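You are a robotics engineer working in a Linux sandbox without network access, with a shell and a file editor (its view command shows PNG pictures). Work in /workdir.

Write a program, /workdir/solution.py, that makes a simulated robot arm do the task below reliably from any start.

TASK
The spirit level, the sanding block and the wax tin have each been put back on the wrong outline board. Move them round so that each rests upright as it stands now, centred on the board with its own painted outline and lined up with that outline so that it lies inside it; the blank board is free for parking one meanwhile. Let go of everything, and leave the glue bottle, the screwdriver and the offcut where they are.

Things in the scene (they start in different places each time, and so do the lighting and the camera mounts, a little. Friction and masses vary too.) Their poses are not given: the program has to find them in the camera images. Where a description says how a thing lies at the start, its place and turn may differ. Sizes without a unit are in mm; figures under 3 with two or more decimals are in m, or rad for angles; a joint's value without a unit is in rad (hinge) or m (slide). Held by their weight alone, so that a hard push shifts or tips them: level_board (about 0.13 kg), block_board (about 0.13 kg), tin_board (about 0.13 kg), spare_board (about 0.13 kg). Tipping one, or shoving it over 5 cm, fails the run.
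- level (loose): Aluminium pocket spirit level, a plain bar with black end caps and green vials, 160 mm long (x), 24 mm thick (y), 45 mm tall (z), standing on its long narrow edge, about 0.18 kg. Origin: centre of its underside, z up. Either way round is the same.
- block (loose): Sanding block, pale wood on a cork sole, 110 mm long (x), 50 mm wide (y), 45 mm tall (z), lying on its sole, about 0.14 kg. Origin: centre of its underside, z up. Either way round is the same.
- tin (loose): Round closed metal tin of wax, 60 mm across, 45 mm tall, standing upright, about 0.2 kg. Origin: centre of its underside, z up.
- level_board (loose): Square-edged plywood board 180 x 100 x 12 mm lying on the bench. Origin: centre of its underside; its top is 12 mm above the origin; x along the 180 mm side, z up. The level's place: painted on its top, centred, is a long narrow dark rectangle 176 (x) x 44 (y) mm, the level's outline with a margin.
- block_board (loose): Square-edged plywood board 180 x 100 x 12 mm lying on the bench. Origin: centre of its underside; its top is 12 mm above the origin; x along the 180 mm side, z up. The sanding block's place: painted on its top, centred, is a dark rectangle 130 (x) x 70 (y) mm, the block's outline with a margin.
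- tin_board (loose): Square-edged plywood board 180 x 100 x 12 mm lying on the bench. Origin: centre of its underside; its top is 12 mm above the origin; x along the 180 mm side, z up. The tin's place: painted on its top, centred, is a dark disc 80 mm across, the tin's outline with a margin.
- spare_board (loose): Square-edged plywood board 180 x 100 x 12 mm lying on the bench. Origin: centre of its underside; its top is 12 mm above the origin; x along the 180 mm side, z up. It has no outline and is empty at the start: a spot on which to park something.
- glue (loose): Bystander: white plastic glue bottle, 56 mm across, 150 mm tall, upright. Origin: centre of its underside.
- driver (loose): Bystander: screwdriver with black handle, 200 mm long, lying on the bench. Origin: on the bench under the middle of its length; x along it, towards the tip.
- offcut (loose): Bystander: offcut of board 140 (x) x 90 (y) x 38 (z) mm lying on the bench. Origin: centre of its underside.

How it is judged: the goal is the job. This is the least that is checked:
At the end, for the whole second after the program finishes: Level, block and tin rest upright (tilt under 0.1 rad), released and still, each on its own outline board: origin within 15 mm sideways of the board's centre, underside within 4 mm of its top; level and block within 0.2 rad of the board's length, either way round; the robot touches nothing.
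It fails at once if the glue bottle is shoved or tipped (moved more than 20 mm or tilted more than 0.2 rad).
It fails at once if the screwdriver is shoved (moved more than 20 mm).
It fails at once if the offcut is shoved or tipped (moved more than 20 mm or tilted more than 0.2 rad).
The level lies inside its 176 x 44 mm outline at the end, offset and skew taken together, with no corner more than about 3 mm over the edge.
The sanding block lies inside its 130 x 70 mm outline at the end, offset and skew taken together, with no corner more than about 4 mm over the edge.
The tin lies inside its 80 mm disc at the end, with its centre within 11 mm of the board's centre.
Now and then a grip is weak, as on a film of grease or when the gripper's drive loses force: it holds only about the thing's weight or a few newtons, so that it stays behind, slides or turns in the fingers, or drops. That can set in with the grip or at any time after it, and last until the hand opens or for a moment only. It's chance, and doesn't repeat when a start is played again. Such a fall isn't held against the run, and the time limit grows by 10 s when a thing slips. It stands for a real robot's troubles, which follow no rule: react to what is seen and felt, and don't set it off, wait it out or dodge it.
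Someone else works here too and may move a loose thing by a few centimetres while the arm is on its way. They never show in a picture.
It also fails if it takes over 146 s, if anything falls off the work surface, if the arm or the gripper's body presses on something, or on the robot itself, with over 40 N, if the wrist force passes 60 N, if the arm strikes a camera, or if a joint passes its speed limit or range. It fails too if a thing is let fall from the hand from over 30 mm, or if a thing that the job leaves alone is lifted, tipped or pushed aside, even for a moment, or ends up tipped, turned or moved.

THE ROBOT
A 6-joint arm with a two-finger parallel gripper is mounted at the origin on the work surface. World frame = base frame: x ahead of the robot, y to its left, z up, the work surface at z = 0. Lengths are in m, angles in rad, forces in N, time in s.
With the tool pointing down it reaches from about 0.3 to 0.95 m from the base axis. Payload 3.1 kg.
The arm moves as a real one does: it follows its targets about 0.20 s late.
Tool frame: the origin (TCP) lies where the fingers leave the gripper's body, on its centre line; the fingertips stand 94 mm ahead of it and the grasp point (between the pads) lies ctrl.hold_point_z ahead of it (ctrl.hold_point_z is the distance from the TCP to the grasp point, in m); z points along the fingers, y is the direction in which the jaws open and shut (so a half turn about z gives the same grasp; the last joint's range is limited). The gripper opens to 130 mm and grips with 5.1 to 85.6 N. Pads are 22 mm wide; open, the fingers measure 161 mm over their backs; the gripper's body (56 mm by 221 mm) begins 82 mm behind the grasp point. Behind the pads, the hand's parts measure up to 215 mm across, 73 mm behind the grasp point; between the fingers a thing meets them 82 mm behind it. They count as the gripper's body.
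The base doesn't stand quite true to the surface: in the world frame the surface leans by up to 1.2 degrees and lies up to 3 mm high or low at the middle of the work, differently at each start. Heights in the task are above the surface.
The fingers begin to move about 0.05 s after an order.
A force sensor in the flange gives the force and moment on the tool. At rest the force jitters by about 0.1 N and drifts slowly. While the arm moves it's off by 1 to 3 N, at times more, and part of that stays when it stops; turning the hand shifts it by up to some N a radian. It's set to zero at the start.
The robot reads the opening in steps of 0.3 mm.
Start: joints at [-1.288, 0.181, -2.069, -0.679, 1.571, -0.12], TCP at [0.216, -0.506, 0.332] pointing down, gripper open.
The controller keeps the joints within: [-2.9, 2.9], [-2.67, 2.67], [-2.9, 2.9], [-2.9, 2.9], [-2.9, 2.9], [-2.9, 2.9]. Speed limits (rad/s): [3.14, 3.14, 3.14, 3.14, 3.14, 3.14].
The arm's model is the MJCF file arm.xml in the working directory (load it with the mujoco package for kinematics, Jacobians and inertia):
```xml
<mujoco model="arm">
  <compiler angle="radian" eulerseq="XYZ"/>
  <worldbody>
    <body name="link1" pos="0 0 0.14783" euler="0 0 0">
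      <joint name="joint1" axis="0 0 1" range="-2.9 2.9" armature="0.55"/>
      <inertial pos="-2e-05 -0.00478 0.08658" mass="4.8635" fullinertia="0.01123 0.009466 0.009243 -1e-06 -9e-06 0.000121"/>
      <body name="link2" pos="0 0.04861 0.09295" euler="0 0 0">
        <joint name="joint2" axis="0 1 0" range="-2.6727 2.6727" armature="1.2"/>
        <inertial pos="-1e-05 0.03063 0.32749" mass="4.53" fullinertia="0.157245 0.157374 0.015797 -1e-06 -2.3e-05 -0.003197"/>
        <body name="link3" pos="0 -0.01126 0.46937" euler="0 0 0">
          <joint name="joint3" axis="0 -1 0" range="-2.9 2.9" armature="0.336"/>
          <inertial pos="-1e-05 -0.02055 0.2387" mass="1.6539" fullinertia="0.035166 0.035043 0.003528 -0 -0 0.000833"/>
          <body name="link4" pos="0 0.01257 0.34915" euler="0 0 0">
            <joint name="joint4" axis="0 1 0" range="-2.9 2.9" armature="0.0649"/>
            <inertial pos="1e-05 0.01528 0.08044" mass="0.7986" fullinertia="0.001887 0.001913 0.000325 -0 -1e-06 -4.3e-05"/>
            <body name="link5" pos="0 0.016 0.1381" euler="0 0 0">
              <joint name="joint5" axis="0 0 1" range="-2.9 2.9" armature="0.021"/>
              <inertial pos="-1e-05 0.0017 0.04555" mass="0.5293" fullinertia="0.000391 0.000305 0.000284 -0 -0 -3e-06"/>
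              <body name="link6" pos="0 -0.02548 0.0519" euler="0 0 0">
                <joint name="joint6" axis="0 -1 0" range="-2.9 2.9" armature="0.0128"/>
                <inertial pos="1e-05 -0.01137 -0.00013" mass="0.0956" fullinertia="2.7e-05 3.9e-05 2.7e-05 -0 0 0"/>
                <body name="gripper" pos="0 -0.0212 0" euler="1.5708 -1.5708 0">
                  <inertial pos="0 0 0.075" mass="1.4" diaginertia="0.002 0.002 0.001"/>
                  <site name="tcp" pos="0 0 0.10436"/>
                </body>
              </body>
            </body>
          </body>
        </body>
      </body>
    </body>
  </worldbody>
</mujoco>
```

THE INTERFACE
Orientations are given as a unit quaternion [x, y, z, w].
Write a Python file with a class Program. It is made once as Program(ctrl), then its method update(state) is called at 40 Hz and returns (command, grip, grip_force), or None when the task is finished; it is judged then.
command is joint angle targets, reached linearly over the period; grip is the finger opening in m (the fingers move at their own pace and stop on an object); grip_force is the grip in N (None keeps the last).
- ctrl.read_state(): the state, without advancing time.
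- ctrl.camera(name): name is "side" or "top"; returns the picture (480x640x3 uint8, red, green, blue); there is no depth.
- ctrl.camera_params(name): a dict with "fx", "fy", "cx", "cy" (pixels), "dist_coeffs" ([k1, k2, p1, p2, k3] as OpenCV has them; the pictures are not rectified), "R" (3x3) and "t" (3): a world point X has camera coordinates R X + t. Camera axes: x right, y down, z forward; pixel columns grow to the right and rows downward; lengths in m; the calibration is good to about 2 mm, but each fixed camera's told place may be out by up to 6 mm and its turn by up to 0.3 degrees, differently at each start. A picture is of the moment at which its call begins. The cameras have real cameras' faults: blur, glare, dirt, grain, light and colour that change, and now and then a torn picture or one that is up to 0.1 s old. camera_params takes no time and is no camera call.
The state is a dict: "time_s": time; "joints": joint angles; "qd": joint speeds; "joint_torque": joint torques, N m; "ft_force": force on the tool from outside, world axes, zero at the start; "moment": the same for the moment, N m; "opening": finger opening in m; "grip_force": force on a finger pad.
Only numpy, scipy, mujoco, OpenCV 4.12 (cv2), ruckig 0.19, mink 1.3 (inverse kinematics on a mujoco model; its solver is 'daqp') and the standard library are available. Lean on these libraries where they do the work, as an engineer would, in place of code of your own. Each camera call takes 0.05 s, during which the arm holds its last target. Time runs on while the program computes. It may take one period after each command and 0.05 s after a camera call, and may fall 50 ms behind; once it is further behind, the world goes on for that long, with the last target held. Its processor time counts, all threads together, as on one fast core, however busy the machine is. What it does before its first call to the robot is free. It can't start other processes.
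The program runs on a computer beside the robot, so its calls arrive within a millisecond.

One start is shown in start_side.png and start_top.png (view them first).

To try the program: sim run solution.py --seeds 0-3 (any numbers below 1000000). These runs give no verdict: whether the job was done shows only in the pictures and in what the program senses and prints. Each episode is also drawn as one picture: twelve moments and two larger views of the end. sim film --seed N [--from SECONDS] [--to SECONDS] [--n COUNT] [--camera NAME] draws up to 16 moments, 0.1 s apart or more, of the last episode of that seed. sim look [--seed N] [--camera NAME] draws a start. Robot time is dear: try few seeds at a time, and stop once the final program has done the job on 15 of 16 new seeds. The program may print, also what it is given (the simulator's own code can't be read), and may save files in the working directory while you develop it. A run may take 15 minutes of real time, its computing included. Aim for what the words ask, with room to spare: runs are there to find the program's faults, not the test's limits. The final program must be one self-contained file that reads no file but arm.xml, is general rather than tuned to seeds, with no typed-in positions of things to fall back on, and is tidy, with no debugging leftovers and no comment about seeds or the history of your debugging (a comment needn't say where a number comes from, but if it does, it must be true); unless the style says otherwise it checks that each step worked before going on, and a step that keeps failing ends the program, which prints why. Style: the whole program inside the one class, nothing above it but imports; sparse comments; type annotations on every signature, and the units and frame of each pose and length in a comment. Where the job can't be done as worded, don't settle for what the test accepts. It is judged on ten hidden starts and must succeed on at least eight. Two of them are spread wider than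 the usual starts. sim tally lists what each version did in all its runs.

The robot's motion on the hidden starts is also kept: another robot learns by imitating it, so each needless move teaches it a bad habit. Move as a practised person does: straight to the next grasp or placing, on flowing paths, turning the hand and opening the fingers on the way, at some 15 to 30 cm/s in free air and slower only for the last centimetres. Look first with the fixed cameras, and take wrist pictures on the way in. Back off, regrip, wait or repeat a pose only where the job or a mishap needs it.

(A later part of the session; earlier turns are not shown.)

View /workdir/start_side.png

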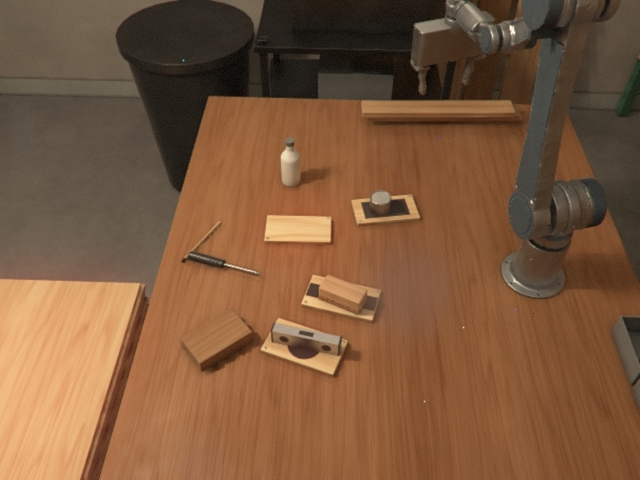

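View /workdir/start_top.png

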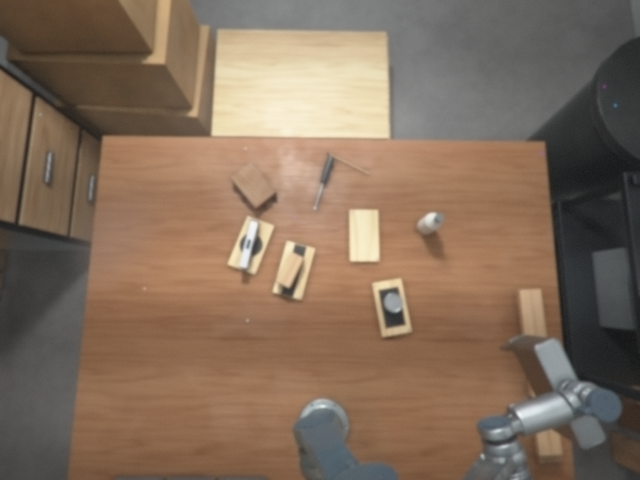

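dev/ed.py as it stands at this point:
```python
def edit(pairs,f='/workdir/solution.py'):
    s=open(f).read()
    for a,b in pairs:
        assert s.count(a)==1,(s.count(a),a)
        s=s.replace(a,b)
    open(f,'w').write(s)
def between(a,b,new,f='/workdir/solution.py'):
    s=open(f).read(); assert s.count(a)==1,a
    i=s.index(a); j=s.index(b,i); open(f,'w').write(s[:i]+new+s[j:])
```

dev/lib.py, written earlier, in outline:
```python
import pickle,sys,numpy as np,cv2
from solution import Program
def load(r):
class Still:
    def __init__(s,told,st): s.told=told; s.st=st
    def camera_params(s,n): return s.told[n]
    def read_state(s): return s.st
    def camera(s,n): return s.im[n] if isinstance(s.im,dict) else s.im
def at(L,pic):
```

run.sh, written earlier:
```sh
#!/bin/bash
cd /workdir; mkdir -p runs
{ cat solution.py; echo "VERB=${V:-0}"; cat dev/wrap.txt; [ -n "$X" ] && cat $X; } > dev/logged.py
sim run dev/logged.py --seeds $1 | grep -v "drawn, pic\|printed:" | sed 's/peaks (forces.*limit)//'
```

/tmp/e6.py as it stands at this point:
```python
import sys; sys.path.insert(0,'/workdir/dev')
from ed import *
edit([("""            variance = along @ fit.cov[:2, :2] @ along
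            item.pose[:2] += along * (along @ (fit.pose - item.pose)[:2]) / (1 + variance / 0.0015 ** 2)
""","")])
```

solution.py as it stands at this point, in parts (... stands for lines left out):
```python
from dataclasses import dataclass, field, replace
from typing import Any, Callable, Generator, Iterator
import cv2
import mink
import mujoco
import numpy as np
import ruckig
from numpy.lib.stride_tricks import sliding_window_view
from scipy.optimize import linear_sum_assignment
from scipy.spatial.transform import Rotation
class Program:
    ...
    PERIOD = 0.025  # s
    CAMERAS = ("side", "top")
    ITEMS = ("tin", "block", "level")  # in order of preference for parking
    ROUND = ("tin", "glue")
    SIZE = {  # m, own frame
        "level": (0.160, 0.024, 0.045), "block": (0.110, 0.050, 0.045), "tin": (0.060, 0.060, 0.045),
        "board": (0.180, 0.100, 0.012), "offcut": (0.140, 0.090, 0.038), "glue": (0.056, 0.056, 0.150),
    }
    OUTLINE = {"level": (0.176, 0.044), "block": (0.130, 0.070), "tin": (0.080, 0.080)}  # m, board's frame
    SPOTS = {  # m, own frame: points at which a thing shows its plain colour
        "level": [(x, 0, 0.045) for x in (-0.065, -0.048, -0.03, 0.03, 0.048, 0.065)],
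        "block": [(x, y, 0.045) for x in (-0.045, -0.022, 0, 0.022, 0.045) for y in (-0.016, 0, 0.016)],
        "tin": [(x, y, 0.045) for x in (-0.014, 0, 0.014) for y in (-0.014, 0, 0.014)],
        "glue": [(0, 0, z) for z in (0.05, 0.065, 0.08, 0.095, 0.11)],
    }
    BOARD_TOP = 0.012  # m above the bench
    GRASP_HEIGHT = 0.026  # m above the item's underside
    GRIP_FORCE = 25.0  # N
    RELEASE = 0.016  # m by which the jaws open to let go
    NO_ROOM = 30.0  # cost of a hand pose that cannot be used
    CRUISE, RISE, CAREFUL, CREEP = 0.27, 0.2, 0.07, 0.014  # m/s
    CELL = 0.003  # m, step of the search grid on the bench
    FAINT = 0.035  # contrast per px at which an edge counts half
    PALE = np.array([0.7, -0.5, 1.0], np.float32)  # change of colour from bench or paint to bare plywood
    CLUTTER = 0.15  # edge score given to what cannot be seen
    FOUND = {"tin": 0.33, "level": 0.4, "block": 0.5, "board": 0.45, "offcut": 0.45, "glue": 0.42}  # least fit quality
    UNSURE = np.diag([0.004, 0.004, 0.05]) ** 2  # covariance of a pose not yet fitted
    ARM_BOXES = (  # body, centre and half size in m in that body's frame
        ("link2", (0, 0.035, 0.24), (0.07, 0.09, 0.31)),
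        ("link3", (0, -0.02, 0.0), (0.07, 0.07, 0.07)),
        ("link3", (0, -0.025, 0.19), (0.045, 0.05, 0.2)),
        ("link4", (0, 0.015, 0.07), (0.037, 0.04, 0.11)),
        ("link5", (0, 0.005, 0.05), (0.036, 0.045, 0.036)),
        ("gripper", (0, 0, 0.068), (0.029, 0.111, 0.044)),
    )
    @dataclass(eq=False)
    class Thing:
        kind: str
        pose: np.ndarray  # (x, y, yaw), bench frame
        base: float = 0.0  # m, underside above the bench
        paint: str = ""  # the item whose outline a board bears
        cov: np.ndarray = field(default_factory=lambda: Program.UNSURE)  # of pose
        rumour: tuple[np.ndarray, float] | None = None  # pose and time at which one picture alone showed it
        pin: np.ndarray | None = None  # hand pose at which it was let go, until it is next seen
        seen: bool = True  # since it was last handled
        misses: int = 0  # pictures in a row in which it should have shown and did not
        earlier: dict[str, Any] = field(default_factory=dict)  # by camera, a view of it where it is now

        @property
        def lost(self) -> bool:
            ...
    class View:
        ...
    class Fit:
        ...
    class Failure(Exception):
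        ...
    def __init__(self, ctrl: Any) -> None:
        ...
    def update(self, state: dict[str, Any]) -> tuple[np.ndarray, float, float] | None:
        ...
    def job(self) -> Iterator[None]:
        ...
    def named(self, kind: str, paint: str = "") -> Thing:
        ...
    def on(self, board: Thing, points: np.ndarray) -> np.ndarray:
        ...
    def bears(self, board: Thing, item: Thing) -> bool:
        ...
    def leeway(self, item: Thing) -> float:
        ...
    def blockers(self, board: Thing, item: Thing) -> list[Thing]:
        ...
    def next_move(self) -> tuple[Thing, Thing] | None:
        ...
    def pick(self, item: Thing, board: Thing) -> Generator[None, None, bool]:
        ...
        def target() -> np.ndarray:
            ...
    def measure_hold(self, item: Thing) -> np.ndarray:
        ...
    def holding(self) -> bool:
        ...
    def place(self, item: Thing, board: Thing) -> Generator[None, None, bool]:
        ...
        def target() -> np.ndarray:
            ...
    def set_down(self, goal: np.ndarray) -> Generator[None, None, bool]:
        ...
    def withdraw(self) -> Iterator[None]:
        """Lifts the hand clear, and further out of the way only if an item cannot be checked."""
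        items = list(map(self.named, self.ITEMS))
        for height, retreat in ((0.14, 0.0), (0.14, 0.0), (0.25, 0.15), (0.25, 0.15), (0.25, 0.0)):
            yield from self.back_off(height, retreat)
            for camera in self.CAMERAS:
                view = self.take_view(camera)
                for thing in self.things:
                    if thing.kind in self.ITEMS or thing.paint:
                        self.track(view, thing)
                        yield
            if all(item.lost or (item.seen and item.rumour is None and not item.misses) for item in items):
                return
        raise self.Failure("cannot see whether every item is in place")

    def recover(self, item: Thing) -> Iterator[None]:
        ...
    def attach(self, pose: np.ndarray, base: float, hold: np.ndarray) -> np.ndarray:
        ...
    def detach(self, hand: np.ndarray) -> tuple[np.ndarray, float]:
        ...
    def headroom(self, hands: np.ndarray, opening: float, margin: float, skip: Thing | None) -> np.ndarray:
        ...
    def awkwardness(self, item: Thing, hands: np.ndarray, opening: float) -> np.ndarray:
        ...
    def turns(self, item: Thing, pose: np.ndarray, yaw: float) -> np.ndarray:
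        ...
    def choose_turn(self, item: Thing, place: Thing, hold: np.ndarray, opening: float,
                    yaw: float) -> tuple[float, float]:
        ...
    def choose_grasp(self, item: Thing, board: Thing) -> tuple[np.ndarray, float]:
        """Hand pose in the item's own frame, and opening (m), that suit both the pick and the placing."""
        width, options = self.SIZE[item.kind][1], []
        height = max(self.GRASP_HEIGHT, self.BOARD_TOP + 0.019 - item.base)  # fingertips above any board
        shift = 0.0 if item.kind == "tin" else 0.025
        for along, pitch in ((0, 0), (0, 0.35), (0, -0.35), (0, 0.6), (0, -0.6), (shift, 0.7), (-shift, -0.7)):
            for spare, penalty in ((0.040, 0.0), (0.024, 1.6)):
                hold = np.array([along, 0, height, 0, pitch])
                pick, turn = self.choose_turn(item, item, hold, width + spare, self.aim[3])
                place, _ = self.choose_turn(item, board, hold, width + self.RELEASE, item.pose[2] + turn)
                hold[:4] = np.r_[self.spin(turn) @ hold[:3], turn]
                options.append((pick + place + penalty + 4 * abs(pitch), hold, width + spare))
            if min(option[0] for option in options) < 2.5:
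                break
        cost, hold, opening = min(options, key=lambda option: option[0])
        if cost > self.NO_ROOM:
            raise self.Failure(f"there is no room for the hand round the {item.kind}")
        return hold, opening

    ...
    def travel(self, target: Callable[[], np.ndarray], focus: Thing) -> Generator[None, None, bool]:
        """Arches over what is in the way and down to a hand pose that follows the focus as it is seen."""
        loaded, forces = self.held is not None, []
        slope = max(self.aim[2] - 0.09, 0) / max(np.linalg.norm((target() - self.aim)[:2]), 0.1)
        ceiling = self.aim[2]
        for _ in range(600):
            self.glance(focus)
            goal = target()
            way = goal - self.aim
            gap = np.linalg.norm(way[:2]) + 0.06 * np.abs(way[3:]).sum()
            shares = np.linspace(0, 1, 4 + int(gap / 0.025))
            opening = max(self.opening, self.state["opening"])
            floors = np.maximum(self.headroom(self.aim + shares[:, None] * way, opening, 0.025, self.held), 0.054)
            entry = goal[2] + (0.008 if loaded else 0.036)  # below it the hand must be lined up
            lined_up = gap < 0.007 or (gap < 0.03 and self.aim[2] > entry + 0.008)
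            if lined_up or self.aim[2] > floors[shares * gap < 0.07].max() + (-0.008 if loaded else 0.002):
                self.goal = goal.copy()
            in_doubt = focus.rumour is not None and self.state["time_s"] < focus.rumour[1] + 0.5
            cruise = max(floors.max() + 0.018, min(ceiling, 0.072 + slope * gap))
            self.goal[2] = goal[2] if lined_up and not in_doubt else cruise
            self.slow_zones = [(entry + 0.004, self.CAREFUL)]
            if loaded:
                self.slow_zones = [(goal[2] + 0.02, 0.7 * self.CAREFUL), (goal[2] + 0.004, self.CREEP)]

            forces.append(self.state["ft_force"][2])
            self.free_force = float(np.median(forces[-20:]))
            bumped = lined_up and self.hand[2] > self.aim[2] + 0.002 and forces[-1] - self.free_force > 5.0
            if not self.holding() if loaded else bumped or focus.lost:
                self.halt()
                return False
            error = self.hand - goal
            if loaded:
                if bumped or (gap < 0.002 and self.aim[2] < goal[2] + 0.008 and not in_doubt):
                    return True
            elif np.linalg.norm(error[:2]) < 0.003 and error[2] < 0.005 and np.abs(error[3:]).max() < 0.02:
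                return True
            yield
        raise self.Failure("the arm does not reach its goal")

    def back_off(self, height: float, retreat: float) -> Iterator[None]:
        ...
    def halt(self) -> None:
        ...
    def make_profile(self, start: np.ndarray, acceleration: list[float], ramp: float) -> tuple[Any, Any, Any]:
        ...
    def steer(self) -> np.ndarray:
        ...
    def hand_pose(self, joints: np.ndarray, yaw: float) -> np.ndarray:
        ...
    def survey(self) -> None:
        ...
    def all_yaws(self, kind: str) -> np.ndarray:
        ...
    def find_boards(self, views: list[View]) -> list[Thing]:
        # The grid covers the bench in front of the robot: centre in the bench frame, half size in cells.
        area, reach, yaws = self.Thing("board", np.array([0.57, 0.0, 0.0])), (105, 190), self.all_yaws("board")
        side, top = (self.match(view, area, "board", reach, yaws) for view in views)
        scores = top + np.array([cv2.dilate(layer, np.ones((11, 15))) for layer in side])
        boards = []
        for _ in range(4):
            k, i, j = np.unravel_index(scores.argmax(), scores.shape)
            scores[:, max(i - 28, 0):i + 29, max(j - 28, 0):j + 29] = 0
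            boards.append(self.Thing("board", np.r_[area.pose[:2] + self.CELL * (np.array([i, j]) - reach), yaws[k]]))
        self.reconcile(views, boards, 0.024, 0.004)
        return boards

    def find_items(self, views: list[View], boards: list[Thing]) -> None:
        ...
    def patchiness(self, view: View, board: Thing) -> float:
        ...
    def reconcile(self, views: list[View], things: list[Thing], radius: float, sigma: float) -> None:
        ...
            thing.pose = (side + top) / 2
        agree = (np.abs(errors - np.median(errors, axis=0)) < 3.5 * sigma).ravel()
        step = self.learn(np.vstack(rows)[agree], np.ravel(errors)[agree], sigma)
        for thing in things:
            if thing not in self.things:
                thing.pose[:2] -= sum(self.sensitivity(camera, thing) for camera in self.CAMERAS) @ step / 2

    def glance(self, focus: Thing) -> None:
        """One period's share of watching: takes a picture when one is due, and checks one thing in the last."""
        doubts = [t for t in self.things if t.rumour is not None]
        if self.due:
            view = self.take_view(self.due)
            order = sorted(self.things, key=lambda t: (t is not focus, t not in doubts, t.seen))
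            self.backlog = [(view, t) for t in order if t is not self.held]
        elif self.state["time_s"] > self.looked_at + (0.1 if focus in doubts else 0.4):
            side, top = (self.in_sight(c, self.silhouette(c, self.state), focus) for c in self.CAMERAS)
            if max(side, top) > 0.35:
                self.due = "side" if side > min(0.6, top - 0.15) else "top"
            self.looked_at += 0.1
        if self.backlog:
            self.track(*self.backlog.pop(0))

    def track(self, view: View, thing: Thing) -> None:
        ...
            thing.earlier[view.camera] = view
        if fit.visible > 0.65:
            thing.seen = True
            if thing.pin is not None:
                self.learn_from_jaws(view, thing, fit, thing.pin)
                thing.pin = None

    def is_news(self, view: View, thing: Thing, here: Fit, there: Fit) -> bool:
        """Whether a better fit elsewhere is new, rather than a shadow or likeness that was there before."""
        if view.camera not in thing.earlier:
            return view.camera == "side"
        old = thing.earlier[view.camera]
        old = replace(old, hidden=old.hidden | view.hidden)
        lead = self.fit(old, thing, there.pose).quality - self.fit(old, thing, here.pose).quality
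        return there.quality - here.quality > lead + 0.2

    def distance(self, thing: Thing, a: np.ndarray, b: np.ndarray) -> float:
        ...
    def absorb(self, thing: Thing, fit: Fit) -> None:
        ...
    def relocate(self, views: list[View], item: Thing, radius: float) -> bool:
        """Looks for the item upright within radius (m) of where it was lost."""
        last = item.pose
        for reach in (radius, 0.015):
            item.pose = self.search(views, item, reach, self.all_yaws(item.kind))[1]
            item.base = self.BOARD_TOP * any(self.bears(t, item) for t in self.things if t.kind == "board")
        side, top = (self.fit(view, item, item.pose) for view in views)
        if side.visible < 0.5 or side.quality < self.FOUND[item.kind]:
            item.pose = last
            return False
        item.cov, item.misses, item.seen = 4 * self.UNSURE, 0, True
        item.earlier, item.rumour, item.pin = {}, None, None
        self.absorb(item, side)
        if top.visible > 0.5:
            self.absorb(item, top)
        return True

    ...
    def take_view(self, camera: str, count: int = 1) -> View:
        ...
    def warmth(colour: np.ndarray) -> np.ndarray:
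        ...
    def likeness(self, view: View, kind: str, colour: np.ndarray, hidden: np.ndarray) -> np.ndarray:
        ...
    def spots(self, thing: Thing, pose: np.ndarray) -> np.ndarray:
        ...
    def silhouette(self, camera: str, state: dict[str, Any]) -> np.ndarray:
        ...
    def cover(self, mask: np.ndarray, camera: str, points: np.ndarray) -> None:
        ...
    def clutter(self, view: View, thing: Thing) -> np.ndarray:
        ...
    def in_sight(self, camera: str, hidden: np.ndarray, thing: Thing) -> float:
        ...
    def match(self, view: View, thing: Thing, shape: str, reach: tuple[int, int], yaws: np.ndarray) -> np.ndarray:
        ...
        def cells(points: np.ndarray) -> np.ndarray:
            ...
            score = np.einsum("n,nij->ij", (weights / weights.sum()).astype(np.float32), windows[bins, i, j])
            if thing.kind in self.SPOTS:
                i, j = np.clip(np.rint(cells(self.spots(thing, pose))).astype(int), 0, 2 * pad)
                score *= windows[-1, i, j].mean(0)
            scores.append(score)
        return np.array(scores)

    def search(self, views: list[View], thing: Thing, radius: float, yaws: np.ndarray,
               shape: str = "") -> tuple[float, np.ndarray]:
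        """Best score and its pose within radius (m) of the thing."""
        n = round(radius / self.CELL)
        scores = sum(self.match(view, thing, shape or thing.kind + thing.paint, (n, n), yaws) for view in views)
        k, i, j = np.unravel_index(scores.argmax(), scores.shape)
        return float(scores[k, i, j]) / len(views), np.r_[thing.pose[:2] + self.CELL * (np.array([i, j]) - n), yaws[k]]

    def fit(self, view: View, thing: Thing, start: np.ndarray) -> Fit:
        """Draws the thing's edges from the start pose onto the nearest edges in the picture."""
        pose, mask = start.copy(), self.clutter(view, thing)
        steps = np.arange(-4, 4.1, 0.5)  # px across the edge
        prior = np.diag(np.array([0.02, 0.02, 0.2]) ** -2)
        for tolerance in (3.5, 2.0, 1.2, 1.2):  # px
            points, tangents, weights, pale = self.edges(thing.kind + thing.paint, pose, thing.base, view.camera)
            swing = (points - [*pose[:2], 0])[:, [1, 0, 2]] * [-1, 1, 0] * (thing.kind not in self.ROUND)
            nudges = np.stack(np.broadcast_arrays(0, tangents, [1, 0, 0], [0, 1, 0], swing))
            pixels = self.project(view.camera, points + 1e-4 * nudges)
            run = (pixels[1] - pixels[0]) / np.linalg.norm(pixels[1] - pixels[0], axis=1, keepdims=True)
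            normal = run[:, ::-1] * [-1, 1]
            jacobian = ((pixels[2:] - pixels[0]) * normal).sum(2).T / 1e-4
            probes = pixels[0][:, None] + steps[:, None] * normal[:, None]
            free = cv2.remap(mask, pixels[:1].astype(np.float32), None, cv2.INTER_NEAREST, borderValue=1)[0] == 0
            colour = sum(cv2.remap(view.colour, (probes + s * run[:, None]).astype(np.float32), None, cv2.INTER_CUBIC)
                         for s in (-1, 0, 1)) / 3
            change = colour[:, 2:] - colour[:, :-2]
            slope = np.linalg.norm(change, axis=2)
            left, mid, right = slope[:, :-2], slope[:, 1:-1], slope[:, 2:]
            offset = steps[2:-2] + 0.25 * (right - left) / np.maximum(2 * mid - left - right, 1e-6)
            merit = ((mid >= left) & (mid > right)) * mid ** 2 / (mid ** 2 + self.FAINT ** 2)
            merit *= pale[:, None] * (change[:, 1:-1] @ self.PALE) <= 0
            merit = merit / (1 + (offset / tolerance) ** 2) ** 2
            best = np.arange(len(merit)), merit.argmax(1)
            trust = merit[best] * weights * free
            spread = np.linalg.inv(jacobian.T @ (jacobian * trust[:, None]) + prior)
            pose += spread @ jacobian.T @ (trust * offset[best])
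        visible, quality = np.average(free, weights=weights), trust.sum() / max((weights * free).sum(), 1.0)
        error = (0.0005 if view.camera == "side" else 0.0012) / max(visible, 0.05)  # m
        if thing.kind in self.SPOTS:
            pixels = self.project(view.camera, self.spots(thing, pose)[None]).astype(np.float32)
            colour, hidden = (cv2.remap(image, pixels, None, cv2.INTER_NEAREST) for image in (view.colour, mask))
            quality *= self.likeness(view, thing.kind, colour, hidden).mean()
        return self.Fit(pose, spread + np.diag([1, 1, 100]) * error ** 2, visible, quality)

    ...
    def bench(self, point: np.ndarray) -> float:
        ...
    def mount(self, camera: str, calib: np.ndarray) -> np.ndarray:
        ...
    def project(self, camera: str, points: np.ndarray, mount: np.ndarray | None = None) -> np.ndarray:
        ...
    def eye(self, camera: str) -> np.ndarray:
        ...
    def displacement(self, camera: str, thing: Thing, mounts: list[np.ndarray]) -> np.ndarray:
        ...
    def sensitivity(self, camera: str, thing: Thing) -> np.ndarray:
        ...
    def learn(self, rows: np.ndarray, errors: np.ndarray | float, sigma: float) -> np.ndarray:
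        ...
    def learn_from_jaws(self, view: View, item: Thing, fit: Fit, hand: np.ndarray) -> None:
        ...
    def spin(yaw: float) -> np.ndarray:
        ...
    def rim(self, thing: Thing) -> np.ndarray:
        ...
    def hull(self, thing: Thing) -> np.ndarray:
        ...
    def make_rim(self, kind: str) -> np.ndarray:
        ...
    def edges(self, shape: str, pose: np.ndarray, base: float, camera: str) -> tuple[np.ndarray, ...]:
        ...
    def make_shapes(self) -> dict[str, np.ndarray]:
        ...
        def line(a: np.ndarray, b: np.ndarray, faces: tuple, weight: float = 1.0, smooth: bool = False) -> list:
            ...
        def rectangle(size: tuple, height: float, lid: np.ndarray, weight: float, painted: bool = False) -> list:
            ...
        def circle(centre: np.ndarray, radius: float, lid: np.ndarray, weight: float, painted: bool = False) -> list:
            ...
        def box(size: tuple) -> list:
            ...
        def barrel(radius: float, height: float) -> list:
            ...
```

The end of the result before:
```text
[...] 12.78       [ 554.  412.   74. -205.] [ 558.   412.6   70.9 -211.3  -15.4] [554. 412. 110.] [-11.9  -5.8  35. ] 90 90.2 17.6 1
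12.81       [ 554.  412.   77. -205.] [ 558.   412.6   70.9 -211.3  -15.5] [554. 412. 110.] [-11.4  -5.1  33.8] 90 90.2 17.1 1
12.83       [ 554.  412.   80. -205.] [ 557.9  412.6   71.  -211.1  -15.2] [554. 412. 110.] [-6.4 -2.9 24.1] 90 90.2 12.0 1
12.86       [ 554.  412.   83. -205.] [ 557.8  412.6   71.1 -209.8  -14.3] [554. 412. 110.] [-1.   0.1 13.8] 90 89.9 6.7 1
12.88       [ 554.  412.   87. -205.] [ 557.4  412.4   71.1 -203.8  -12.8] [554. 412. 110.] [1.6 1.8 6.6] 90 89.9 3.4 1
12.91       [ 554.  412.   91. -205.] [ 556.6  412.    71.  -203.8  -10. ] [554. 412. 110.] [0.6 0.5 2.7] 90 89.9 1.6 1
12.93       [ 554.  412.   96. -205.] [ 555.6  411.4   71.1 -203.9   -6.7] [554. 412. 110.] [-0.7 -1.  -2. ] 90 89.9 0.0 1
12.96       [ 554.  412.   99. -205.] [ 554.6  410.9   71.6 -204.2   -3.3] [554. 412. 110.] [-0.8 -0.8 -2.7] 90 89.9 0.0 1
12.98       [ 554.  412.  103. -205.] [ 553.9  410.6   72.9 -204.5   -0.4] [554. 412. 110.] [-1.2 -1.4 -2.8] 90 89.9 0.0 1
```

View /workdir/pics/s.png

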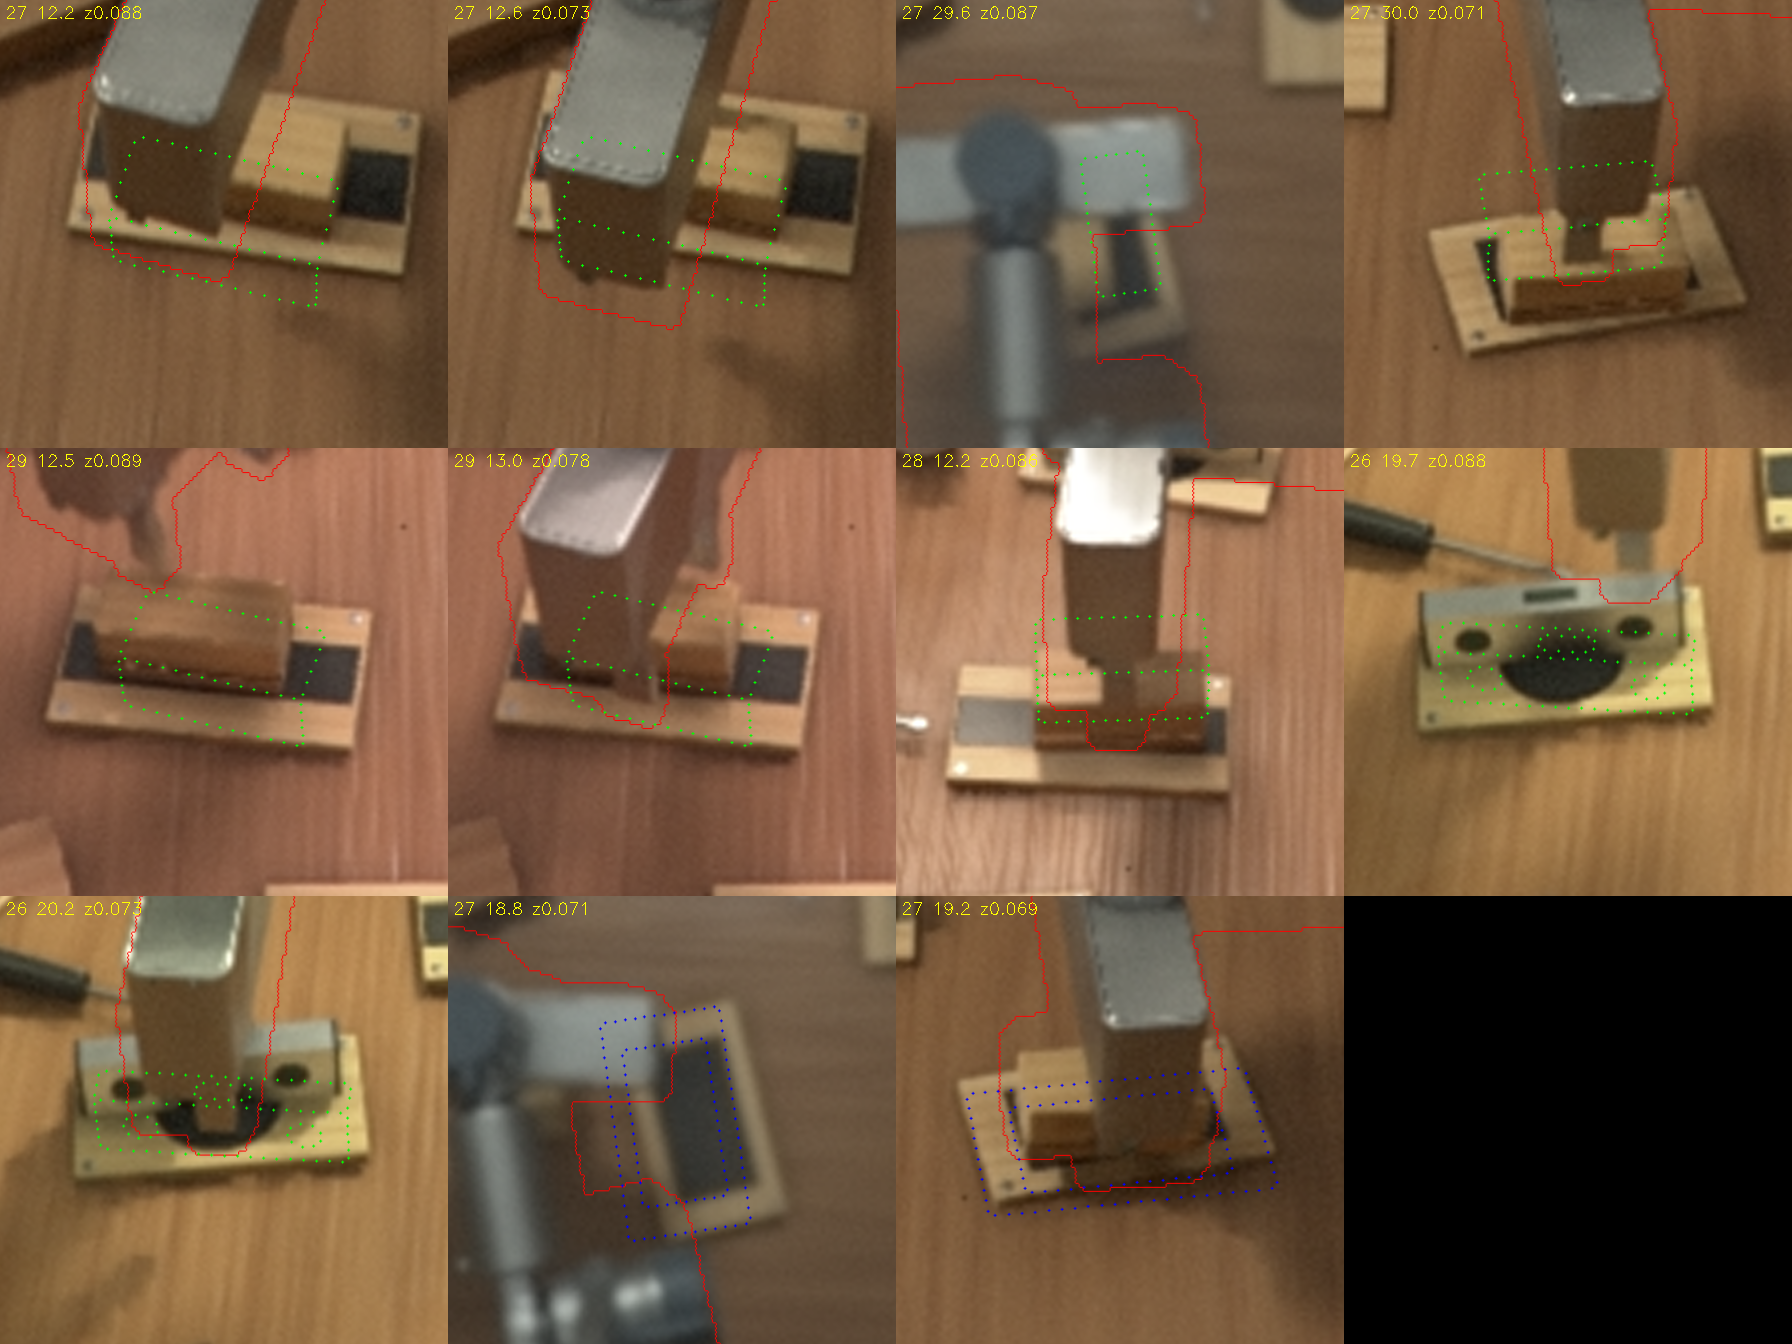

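```bash
cd /workdir; cat > /tmp/e7.py <<'E'
import sys; sys.path.insert(0,'/workdir/dev')
from ed import *
between("    def glance","    def is_news",'''    def glance(self, focus: Thing, interval: float) -> None:
        """One period's share of watching: a picture every interval (s), and a check of one thing in the last."""
        if self.due:
            view = self.take_view(self.due)
            order = sorted(self.things, key=lambda t: (t is not focus, not t.doubted, t.seen))
            self.backlog = [(view, t) for t in order if t is not self.held]
        elif self.state["time_s"] > self.looked_at + interval:
            side, top = (self.in_sight(c, self.silhouette(c, self.state), focus) for c in self.CAMERAS)
            if max(side, top) > 0.3:
                self.due = "side" if side > min(0.6, top - 0.25) else "top"
            self.looked_at += 0.05
        if self.backlog:
            self.track(*self.backlog.pop(0))

    def track(self, view: View, thing: Thing) -> None:
        """Refines the thing's pose; believes that it was moved once two pictures agree."""
        sight, found = self.in_sight(view.camera, view.hidden, thing), self.FOUND[thing.kind]
        if sight < 0.3:
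            return
        fit = here = self.fit(view, thing, thing.pose)
        there = self.rival(view, thing, here)
        if there.quality > here.quality + 0.08 and self.is_news(view, thing, here, there):
            fit = there
        if fit.visible < 0.25:
            return
        shift = self.distance(thing, fit.pose, thing.pose)
        if fit.quality < 0.72 * found:
            thing.doubted |= view.camera == "side"
            thing.misses += view.camera == "side" and thing.kind in self.ITEMS and fit.visible > 0.8
            return
        if shift > (0.008 if thing.seen else 0.012):
            if sight < 0.7 and shift < 0.014:
                return
            rumour, thing.rumour, thing.doubted = thing.rumour, fit.pose, True
            if rumour is None or self.distance(thing, fit.pose, rumour) > 0.008 or fit.quality < 0.9 * found:
                return
            print(f"The {' '.join((thing.paint, thing.kind)).strip()} has moved.")
            thing.pose, thing.cov, thing.pin, thing.earlier = fit.pose.copy(), fit.cov, None, {}
            self.changes += 1
        thing.rumour, thing.doubted, thing.misses = None, False, 0
        self.absorb(thing, fit)
        if sight > 0.9:
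            thing.earlier[view.camera] = view
        if fit.visible > 0.65:
            thing.seen = True
            if thing.pin is not None:
                self.learn_from_jaws(view, thing, fit, thing.pin)
                thing.pin = None

    def rival(self, view: View, thing: Thing, here: Fit) -> Fit:
        """The best fit among the few best matches within a few centimetres."""
        yaws = thing.pose[2] + (np.zeros(1) if thing.kind in self.ROUND else np.arange(-5, 6) * 0.09)
        scores, fits = self.match(view, thing, thing.kind + thing.paint, (20, 20), yaws), [here]
        for _ in range(3 if here.quality < 1.1 * self.FOUND[thing.kind] else 1):
            pose = self.peak(scores, thing, yaws, 3)[1]
            if self.distance(thing, pose, here.pose) > 0.006:
                fits.append(self.fit(view, thing, pose))
        return max(fits, key=lambda fit: fit.quality * (fit.visible > 0.25))

''')
between("    def search(","    def fit(",'''    def peak(self, scores: np.ndarray, thing: Thing, yaws: np.ndarray, apart: int) -> tuple[float, np.ndarray]:
        """Best of the scores round the thing, with its pose; wipes it out, apart cells each way."""
        k, i, j = np.unravel_index(scores.argmax(), scores.shape)
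        score, shift = float(scores[k, i, j]), np.array([i, j]) - np.array(scores.shape[1:]) // 2
        scores[:, max(i - apart, 0):i + apart + 1, max(j - apart, 0):j + apart + 1] = 0
        return score, np.r_[thing.pose[:2] + self.CELL * shift, yaws[k]]

    def search(self, views: list[View], thing: Thing, radius: float, yaws: np.ndarray,
               shape: str = "") -> tuple[float, np.ndarray]:
        """Best score and its pose within radius (m) of the thing."""
        reach = (round(radius / self.CELL),) * 2
        scores = sum(self.match(view, thing, shape or thing.kind + thing.paint, reach, yaws) for view in views)
        return self.peak(scores, thing, yaws, 0)

''')
between("        boards = []\n        for _ in range(4):","        self.reconcile(views, boards",'''        boards = [self.Thing("board", self.peak(scores, area, yaws, 28)[1]) for _ in range(4)]
''')
edit([
("        rumour: tuple[np.ndarray, float] | None = None  # pose and time at which one picture alone showed it\n",
 "        rumour: np.ndarray | None = None  # pose at which one picture alone has shown it\n        doubted: bool = False  # the last picture did not show it at its pose\n"),
("item.seen and item.rumour is None and not item.misses","item.seen and not item.doubted"),
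("item.earlier, item.rumour, item.pin = {}, None, None\n        self.absorb","item.earlier, item.rumour, item.pin, item.doubted = {}, None, None, False\n        self.absorb"),
("            quality *= self.likeness(view, thing.kind, colour, hidden).mean()\n",
 "            quality *= np.average(self.likeness(view, thing.kind, colour, hidden), weights=1.01 - hidden)\n"),
("CRUISE, RISE, CAREFUL, CREEP = 0.27, 0.2, 0.07, 0.014","CRUISE, RISE, CAREFUL, CREEP = 0.27, 0.2, 0.055, 0.014"),
("((0.040, 0.0), (0.024, 1.6))","((0.048, 0.0), (0.024, 1.6))"),
("            self.glance(focus)\n            goal = target()\n","            self.glance(focus, interval)\n            goal = target()\n"),
("        ceiling = self.aim[2]\n","        ceiling, interval, patience = self.aim[2], 0.4, 60\n"),
("""            in_doubt = focus.rumour is not None and self.state["time_s"] < focus.rumour[1] + 0.5
            cruise = max(floors.max() + 0.018, min(ceiling, 0.072 + slope * gap))
            self.goal[2] = goal[2] if lined_up and not in_doubt else cruise
            self.slow_zones = [(entry + 0.004, self.CAREFUL)]
            if loaded:
                self.slow_zones = [(goal[2] + 0.02, 0.7 * self.CAREFUL), (goal[2] + 0.004, self.CREEP)]
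""","""            in_doubt = focus.doubted and lined_up and patience > 0
            patience -= in_doubt
            cruise = max(floors.max() + (0.018 if loaded else 0.028), min(ceiling, 0.072 + slope * gap))
            self.goal[2] = cruise + 0.001 * (60 - patience) if in_doubt else goal[2] if lined_up else cruise
            self.slow_zones = [(goal[2] + 0.02, self.CAREFUL), (goal[2] + 0.004, self.CREEP)]
            if not loaded:
                self.slow_zones = [(entry + 0.002, self.CAREFUL)]
            # The last pictures come before contact is possible, as the force cannot be read during one.
            entering = lined_up and not in_doubt and self.aim[2] < self.slow_zones[0][0]
            interval = np.inf if entering else 0.1 if focus.doubted and gap < 0.15 else 0.22 if gap < 0.05 else 0.4
"""),
])
E
python /tmp/e7.py
cat > dev/det.py <<'E'
from lib import *
from multiprocessing import Pool
from dataclasses import replace
import io,contextlib,os
def one(r):
    L=load(r);out=[];rng=np.random.default_rng(r);R=L['rec']
    if os.environ.get('CL'): Program.CLUTTER=float(os.environ['CL'])
    ev=[(R[i][0]['time_s'],R[i][5],R[i-1][5],R[i][2]) for i in range(1,len(R)) if R[i][5]!=R[i-1][5]]
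    for t1,now,was,h in ev:
        P=[p for p in L['pic'] if p[1]['time_s']<t1-.5]
        for pic in P[-3:]:
            p,v=at(L,pic)
            t=p.named(now) if now else min([b for b in p.things if b.kind=='board'],key=lambda b:np.linalg.norm(b.pose[:2]-h[:2]))
            if np.linalg.norm(p.hand[:2]-t.pose[:2])>.12 or p.hand[2]<.065 or v.camera!='side': continue
            if p.held: p.hold=np.array([0,0,.026,0,0]); v=p.take_view('side')
            old=None
            for q in P[::-1]:
                if q[0]=='side':
                    pp,vv=at(L,q)
                    tt=pp.things[p.things.index(t)]
                    if np.linalg.norm(tt.pose[:2]-t.pose[:2])<.01 and pp.in_sight('side',vv.hidden,t)>.9 and q is not pic: old=vv;break
            if old is None: continue
            true=t.pose.copy()
            for trial in range(4):
                a=rng.uniform(0,6.28);d=(trial>0)*np.r_[rng.uniform(.02,.045)*np.array([np.cos(a),np.sin(a)]),0 if t.kind=='tin' else rng.uniform(-.3,.3)]
                t.pose=true.copy();r0=p.rim(t)[[0,8,16]]; t.pose=true+d; r1=p.rim(t)[[0,8,16]]
                M=cv2.getAffineTransform(p.project('side',r0).astype('f4'),p.project('side',r1).astype('f4'))
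                t.earlier={'side':replace(old,colour=cv2.warpAffine(old.colour,M,(640,480)))};t.rumour=None;t.doubted=False
                p.track(v,t)
                res='right' if t.rumour is not None and p.distance(t,t.rumour,true)<.008 else 'wrong' if t.rumour is not None else 'doubt' if t.doubted else 'calm'
                out.append((t.kind,trial>0,res))
    return out
from collections import Counter
C=Counter(x for o in Pool(4).map(one,range(10,26)) for x in o)
for k in('tin','block','level','board'):
  for m in(False,True): print(k,'moved' if m else 'still',{r:C[k,m,r] for r in('right','wrong','doubt','calm')})
E
export OMP_NUM_THREADS=1; python dev/det.py; CL=0.28 python dev/det.py
```

```text
tin still {'right': 0, 'wrong': 0, 'doubt': 0, 'calm': 56}
tin moved {'right': 167, 'wrong': 0, 'doubt': 0, 'calm': 1}
block still {'right': 0, 'wrong': 0, 'doubt': 0, 'calm': 31}
block moved {'right': 82, 'wrong': 9, 'doubt': 0, 'calm': 2}
level still {'right': 0, 'wrong': 0, 'doubt': 0, 'calm': 29}
level moved {'right': 84, 'wrong': 3, 'doubt': 0, 'calm': 0}
board still {'right': 0, 'wrong': 0, 'doubt': 0, 'calm': 68}
board moved {'right': 198, 'wrong': 2, 'doubt': 1, 'calm': 3}
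tin still {'right': 0, 'wrong': 0, 'doubt': 0, 'calm': 56}
tin moved {'right': 167, 'wrong': 0, 'doubt': 0, 'calm': 1}
block still {'right': 0, 'wrong': 0, 'doubt': 0, 'calm': 31}
block moved {'right': 85, 'wrong': 7, 'doubt': 0, 'calm': 1}
level still {'right': 0, 'wrong': 0, 'doubt': 0, 'calm': 29}
level moved {'right': 84, 'wrong': 3, 'doubt': 0, 'calm': 0}
board still {'right': 0, 'wrong': 0, 'doubt': 0, 'calm': 68}
board moved {'right': 199, 'wrong': 1, 'doubt': 1, 'calm': 3}
```

```bash
cd /workdir; sed -i 's/CLUTTER = 0.15/CLUTTER = 0.25/' solution.py; OMP_NUM_THREADS=1 python dev/offl.py > /tmp/o.txt; grep -c " ltb " /tmp/o.txt; grep -o " q [0-9.]*" /tmp/o.txt | sort | head -3;  grep -o " g [0-9.]*" /tmp/o.txt | sort | head -2; grep -o " d[0-9.]* .*" /tmp/o.txt | sort -k1.3n | tail -4
cat > dev/x_drop.txt <<'E'

Logged=Program
class Program(Logged):
    def set_down(s,goal):
        done=s.__dict__.setdefault('done',set()); k=s.held.kind
        if k in done: return (yield from super().set_down(goal))
        done.add(k); rng=np.random.default_rng(int(abs(goal[0])*1e6))
        d=np.array([-rng.uniform(.05,.17),rng.uniform(-.03,.03),.008,rng.uniform(-.5,.5),0])
        s.goal=goal+[0,0,.008,0,0]; s.slow_zones=[]
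        for _ in range(8): yield
        s.goal=goal+d
        for _ in range(50): yield
        print(f"  {s.state['time_s']:.1f} DROP {k}",(d*1e3).round(),s.hand.round(3))
        s.opening=s.SIZE[k][1]+.03
        for _ in range(8): yield
        s.halt()
        return False
E
X=dev/x_move.txt dev/run.sh 108-110 | grep -v "^        at\|end True.*] $\|->"; X=dev/x_drop.txt dev/run.sh 112-115 | grep -v "^        at"
```

```text
0
seed 108: ran (39.39 s, 1.02 s of it while the program computed)
  : {'wrist_N': 11.08, 'joint_speed': 0.29}
    runs/r030
      3.6 INJECT tin D 0.08 z 0.099 [-21. -37.   0.]
    The tin has moved.
      8.0 INJECT board D 0.03 z 0.069 [  8. -30. 287.]
      8.2   end True belief error [  8. -30. 287.] MISSED
    The board has moved.
      12.0 INJECT block D 0.08 z 0.098 [ 13.  18. -86.]
    The block has moved.
      15.5 INJECT boardblock D 0.15 z 0.072 [-13. -40. 151.]
    The block board has moved.
      19.0 INJECT level D 0.15 z 0.097 [   7.   39. -125.]
    The level has moved.
      21.22 grip 14.4 level h 0.038
      21.6   end False belief error [ 21.  20. -94.] MISSED
    The level slipped from the fingers.
      21.6 recover level at [ 0.674 -0.114  0.052]
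      22.7 found [ 0.677 -0.115  0.038] 0.012
    The level board has moved.
      26.8 INJECT boardlevel D 0.08 z 0.088 [  26.  -34. -176.]
    The level board has moved.
      32.0 INJECT tin D 0.03 z 0.097 [-3. 27.  0.]
    The tin has moved.
      35.0 INJECT boardtin D 0.15 z 0.074 [ 23.  34. 184.]
    The tin board has moved.
    Done: each item is seen inside its own outline.
       tin (1.4,0.1,0.000) room 8.6 | block (1.1,-1.0,-0.027) room 7.5 | level (1.4,-1.9,-0.006) room 6.5
seed 109: ran (45.87 s, 1.09 s of it while the program computed)
  : {'wrist_N': 7.01, 'joint_speed': 0.24}
    runs/r032
      5.3 INJECT tin D 0.08 z 0.096 [34. 17.  0.]
    The tin has moved.
      9.2 INJECT board D 0.15 z 0.105 [ 39.  14. 178.]
    The board has moved.
      12.4 INJECT block D 0.08 z 0.099 [ -18.   39. -225.]
    The block has moved.
      15.6 INJECT boardblock D 0.08 z 0.071 [ 16. -35. 225.]
    The block board has moved.
      21.1 INJECT level D 0.03 z 0.097 [ 32.   2. 251.]
      22.0   end True belief error [ 31.   5. 251.] MISSED
      24.8 INJECT boardlevel D 0.15 z 0.089 [ 23.  -2. 140.]
    The level board has moved.
      27.9 INJECT tin D 0.08 z 0.096 [-25. -37.   0.]
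    The tin has moved.
    The level has moved.
      31.9 INJECT boardtin D 0.08 z 0.071 [ -24.   23. -151.]
    The tin board has moved.
      36.4 INJECT level D 0.08 z 0.098 [   0.   34. -275.]
    The level has moved.
      38.7 INJECT boardlevel D 0.08 z 0.039 [23. 23.  8.]
      38.79 grip 19.9 level h 0.039
    The level board has moved.
      39.4   end False belief error [ -0.   1. -10.] 
    The level slipped from the fingers.
      39.4 recover level at [ 0.632  0.229 -0.234]
      39.9 found [ 0.631  0.225 -0.236] 0.012
    Done: each item is seen inside its own outline.
       tin (-3.9,0.8,0.000) room 6.0 | block (1.1,-3.3,-0.063) room 3.3 | level (2.0,0.4,-0.001) room 6.0
seed 110: ran (42.7 s, 1.1 s of it while the program computed)
  : {'wrist_N': 6.27, 'joint_speed': 0.38}
    runs/r031
      4.6 INJECT tin D 0.08 z 0.096 [27. -8.  0.]
    The tin has moved.
      7.8 INJECT board D 0.08 z 0.073 [ 20.   2. 248.]
    The board has moved.
      8.82 grip 16.4 tin h 0.050
      8.90 grip 25.0 tin h 0.047
      11.1 INJECT block D 0.08 z 0.098 [ -19.   23. -141.]
    The block has moved.
    The block has moved.
      13.47 grip 14.0 block h 0.038
      13.9   end False belief error [ 30.  11. 296.] MISSED
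    The block slipped from the fingers.
      13.9 recover block at [0.563 0.005 0.043]
      14.5 found [ 0.557 -0.002  0.038] 0.012
    The block board has moved.
      17.9 INJECT boardblock D 0.08 z 0.073 [-26.  26. -75.]
    The block board has moved.
      21.7 INJECT level D 0.15 z 0.097 [-24. -22. -26.]
    The level has moved.
      25.3 INJECT boardlevel D 0.15 z 0.071 [ -19.   26. -218.]
    The level board has moved.
      29.4 INJECT tin D 0.08 z 0.098 [-17.  30.   0.]
    The tin has moved.
      34.7 INJECT boardtin D 0.03 z 0.071 [26. -9. 48.]
      34.9   end True belief error [26. -9. 48.] MISSED
    The tin board has moved.
    Done: each item is seen inside its own outline.
       tin (1.8,-0.4,0.000) room 8.1 | block (1.3,-2.5,-0.019) room 6.4 | level (-0.1,-0.8,-0.007) room 7.8
3 run
seed 112: ran (40.09 s, 0.94 s of it while the program computed)
  : {'wrist_N': 9.91, 'joint_speed': 0.48}
    runs/r034
      8.5 DROP tin [-102.   15.    8.   11.    0.] [ 0.383 -0.32   0.047 -1.15  -0.002]
      8.62 grip 0.0 tin h 0.047
    The tin slipped from the fingers.
      8.7 recover tin at [ 0.382 -0.32  -1.15 ]
      11.3 found [ 0.371 -0.322  0.   ] 0.0
      11.3 block->block
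      14.84 grip 15.7 block h 0.039
    The block slipped from the fingers.
      15.2 recover block at [ 0.489  0.105 -0.298]
      16.4 found [ 0.49   0.108 -0.32 ] 0.012
      16.4 block->block
      21.3 DROP block [-142.    8.    8. -385.    0.] [ 0.348 -0.033  0.047 -0.555 -0.005]
      21.39 grip 0.0 block h 0.047
    The block slipped from the fingers.
      21.5 recover block at [ 0.346 -0.033 -0.559]
      23.5 found [ 0.343 -0.035 -0.639] 0.0
      23.5 block->block
    Giving up: the arm does not reach its goal
       tin (-188.1,-666.1,0.000) room -682.1 | block (-138.2,-18.2,-0.452) room -133.6 | level (-162.3,225.4,0.473) room -251.8
seed 113: ran (57.64 s, 1.07 s of it while the program computed)
  : {'wrist_N': 8.33, 'joint_speed': 0.42}
    runs/r033
      8.3 DROP tin [-143.    2.    8.  -54.    0.] [ 0.48   0.146  0.047 -1.222 -0.002]
      8.42 grip 0.0 tin h 0.047
    The tin slipped from the fingers.
      8.5 recover tin at [ 0.478  0.147 -1.223]
      9.2 found [0.49  0.149 0.   ] 0.0
      9.2 block->block
      17.0 DROP block [-94. -29.   8. 156.   0.] [ 0.388 -0.362  0.047 -0.073 -0.001]
      17.12 grip 0.0 block h 0.047
    The block slipped from the fingers.
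      17.2 recover block at [ 0.387 -0.362 -0.071]
      19.8 found [ 0.379 -0.382 -0.203] 0.0
      19.8 block->block
    The fingers closed to 0.058 m, which is not the width of the block.
      23.5 recover block at [ 0.378 -0.382 -0.206]
      26.1 found [ 0.378 -0.385 -0.21 ] 0.0
      26.1 block->block
    The fingers closed to 0.057 m, which is not the width of the block.
      29.8 recover block at [ 0.378 -0.384 -0.211]
      30.5 found [ 0.376 -0.393 -0.408] 0.0
      30.5 block->block
      35.0 level->level
      42.2 DROP level [-83.   9.   8. -76.   0.] [ 0.328  0.393  0.047  0.008 -0.001]
      42.27 grip 0.0 level h 0.047
    The level slipped from the fingers.
      42.4 recover level at [0.327 0.393 0.006]
      44.9 found [ 0.326  0.389 -0.014] 0.012
      44.9 level->level
      49.4 tin->tin
    Done: each item is seen inside its own outline.
       tin (4.8,1.6,0.000) room 5.0 | block (-1.2,-0.3,-0.071) room 5.9 | level (1.6,0.4,-0.005) room 6.4
seed 114: ran (23.47 s, 1.19 s of it while the program computed)
  : {'wrist_N': 5.64, 'joint_speed': 0.26}
    runs/r035
      11.2 DROP tin [-139.  -17.    8. -147.    0.] [ 4.100e-01 -4.430e-01  4.700e-02 -1.314e+00 -1.000e-03]
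      11.24 grip 0.0 tin h 0.047
    The tin slipped from the fingers.
      11.4 recover tin at [ 0.409 -0.443 -1.315]
      12.0 found [ 0.393 -0.446  0.   ] 0.0
      12.0 block->block
      19.1 DROP block [ -85.   23.    8. -245.    0.] [ 0.365  0.337  0.046 -0.239 -0.005]
      19.22 grip 0.0 block h 0.047
    The block slipped from the fingers.
      19.3 recover block at [ 0.364  0.338 -0.239]
    Giving up: the block is not to be found upright; it may have fallen over
       tin (-137.5,-450.0,0.000) room -460.5 | block (-83.6,22.6,-0.244) room -78.0 | level (31.0,-219.2,-0.342) room -235.8
seed 115: ran (48.97 s, 1.02 s of it while the program computed)
  : {'wrist_N': 8.63, 'joint_speed': 0.39}
    runs/r036
      9.1 DROP tin [-52.  -3.   8. 391.   0.] [ 0.381  0.411  0.046 -0.779 -0.002]
      9.14 grip 0.0 tin h 0.047
    The tin slipped from the fingers.
      9.3 recover tin at [ 0.381  0.411 -0.778]
      11.8 found [0.386 0.41  0.   ] 0.012
      11.8 block->block
      17.8 DROP block [-115.   -6.    8. -455.    0.] [ 0.472 -0.158  0.046 -0.512 -0.001]
      17.89 grip 0.0 block h 0.047
    The block slipped from the fingers.
      18.0 recover block at [ 0.471 -0.158 -0.514]
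      18.6 found [ 0.464 -0.164 -0.583] 0.0
      18.6 block->block
      22.4 level->level
      28.7 DROP level [-83. -22.   8. 402.   0.] [0.448 0.012 0.046 0.629 0.   ]
      28.82 grip 0.0 level h 0.047
    The level slipped from the fingers.
      28.9 recover level at [0.448 0.011 0.63 ]
      29.6 found [ 0.439 -0.008  0.55 ] 0.0
      29.6 level->level
      34.0 tin->tin
    The level has moved.
      38.37 grip 16.3 tin h 0.104
      38.42 grip 25.1 tin h 0.104
      41.6 level->level
    Done: each item is seen inside its own outline.
       tin (-0.5,4.0,0.000) room 5.9 | block (-2.0,0.1,0.015) room 7.7 | level (0.6,-1.5,-0.009) room 7.3
4 run
multiprocessing.pool.RemoteTraceback: 
"""
Traceback (most recent call last):
  File "/workdir/dev/offl.py", line 11, in one
    occ=''.join(o.kind[0] for k in p.ITEMS for o in p.occupants(p.named('board',k),None))
  File "/workdir/dev/offl.py", line 11, in <genexpr>
    occ=''.join(o.kind[0] for k in p.ITEMS for o in p.occupants(p.named('board',k),None))
                                                    ^^^^^^^^^^^
AttributeError: 'Program' object has no attribute 'occupants'
"""

The above exception was the direct cause of the following exception:

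Traceback (most recent call last):
  File "/workdir/dev/offl.py", line 31, in <module>
    R=Pool(4).map(one,range(64))
AttributeError: 'Program' object has no attribute 'occupants'
```

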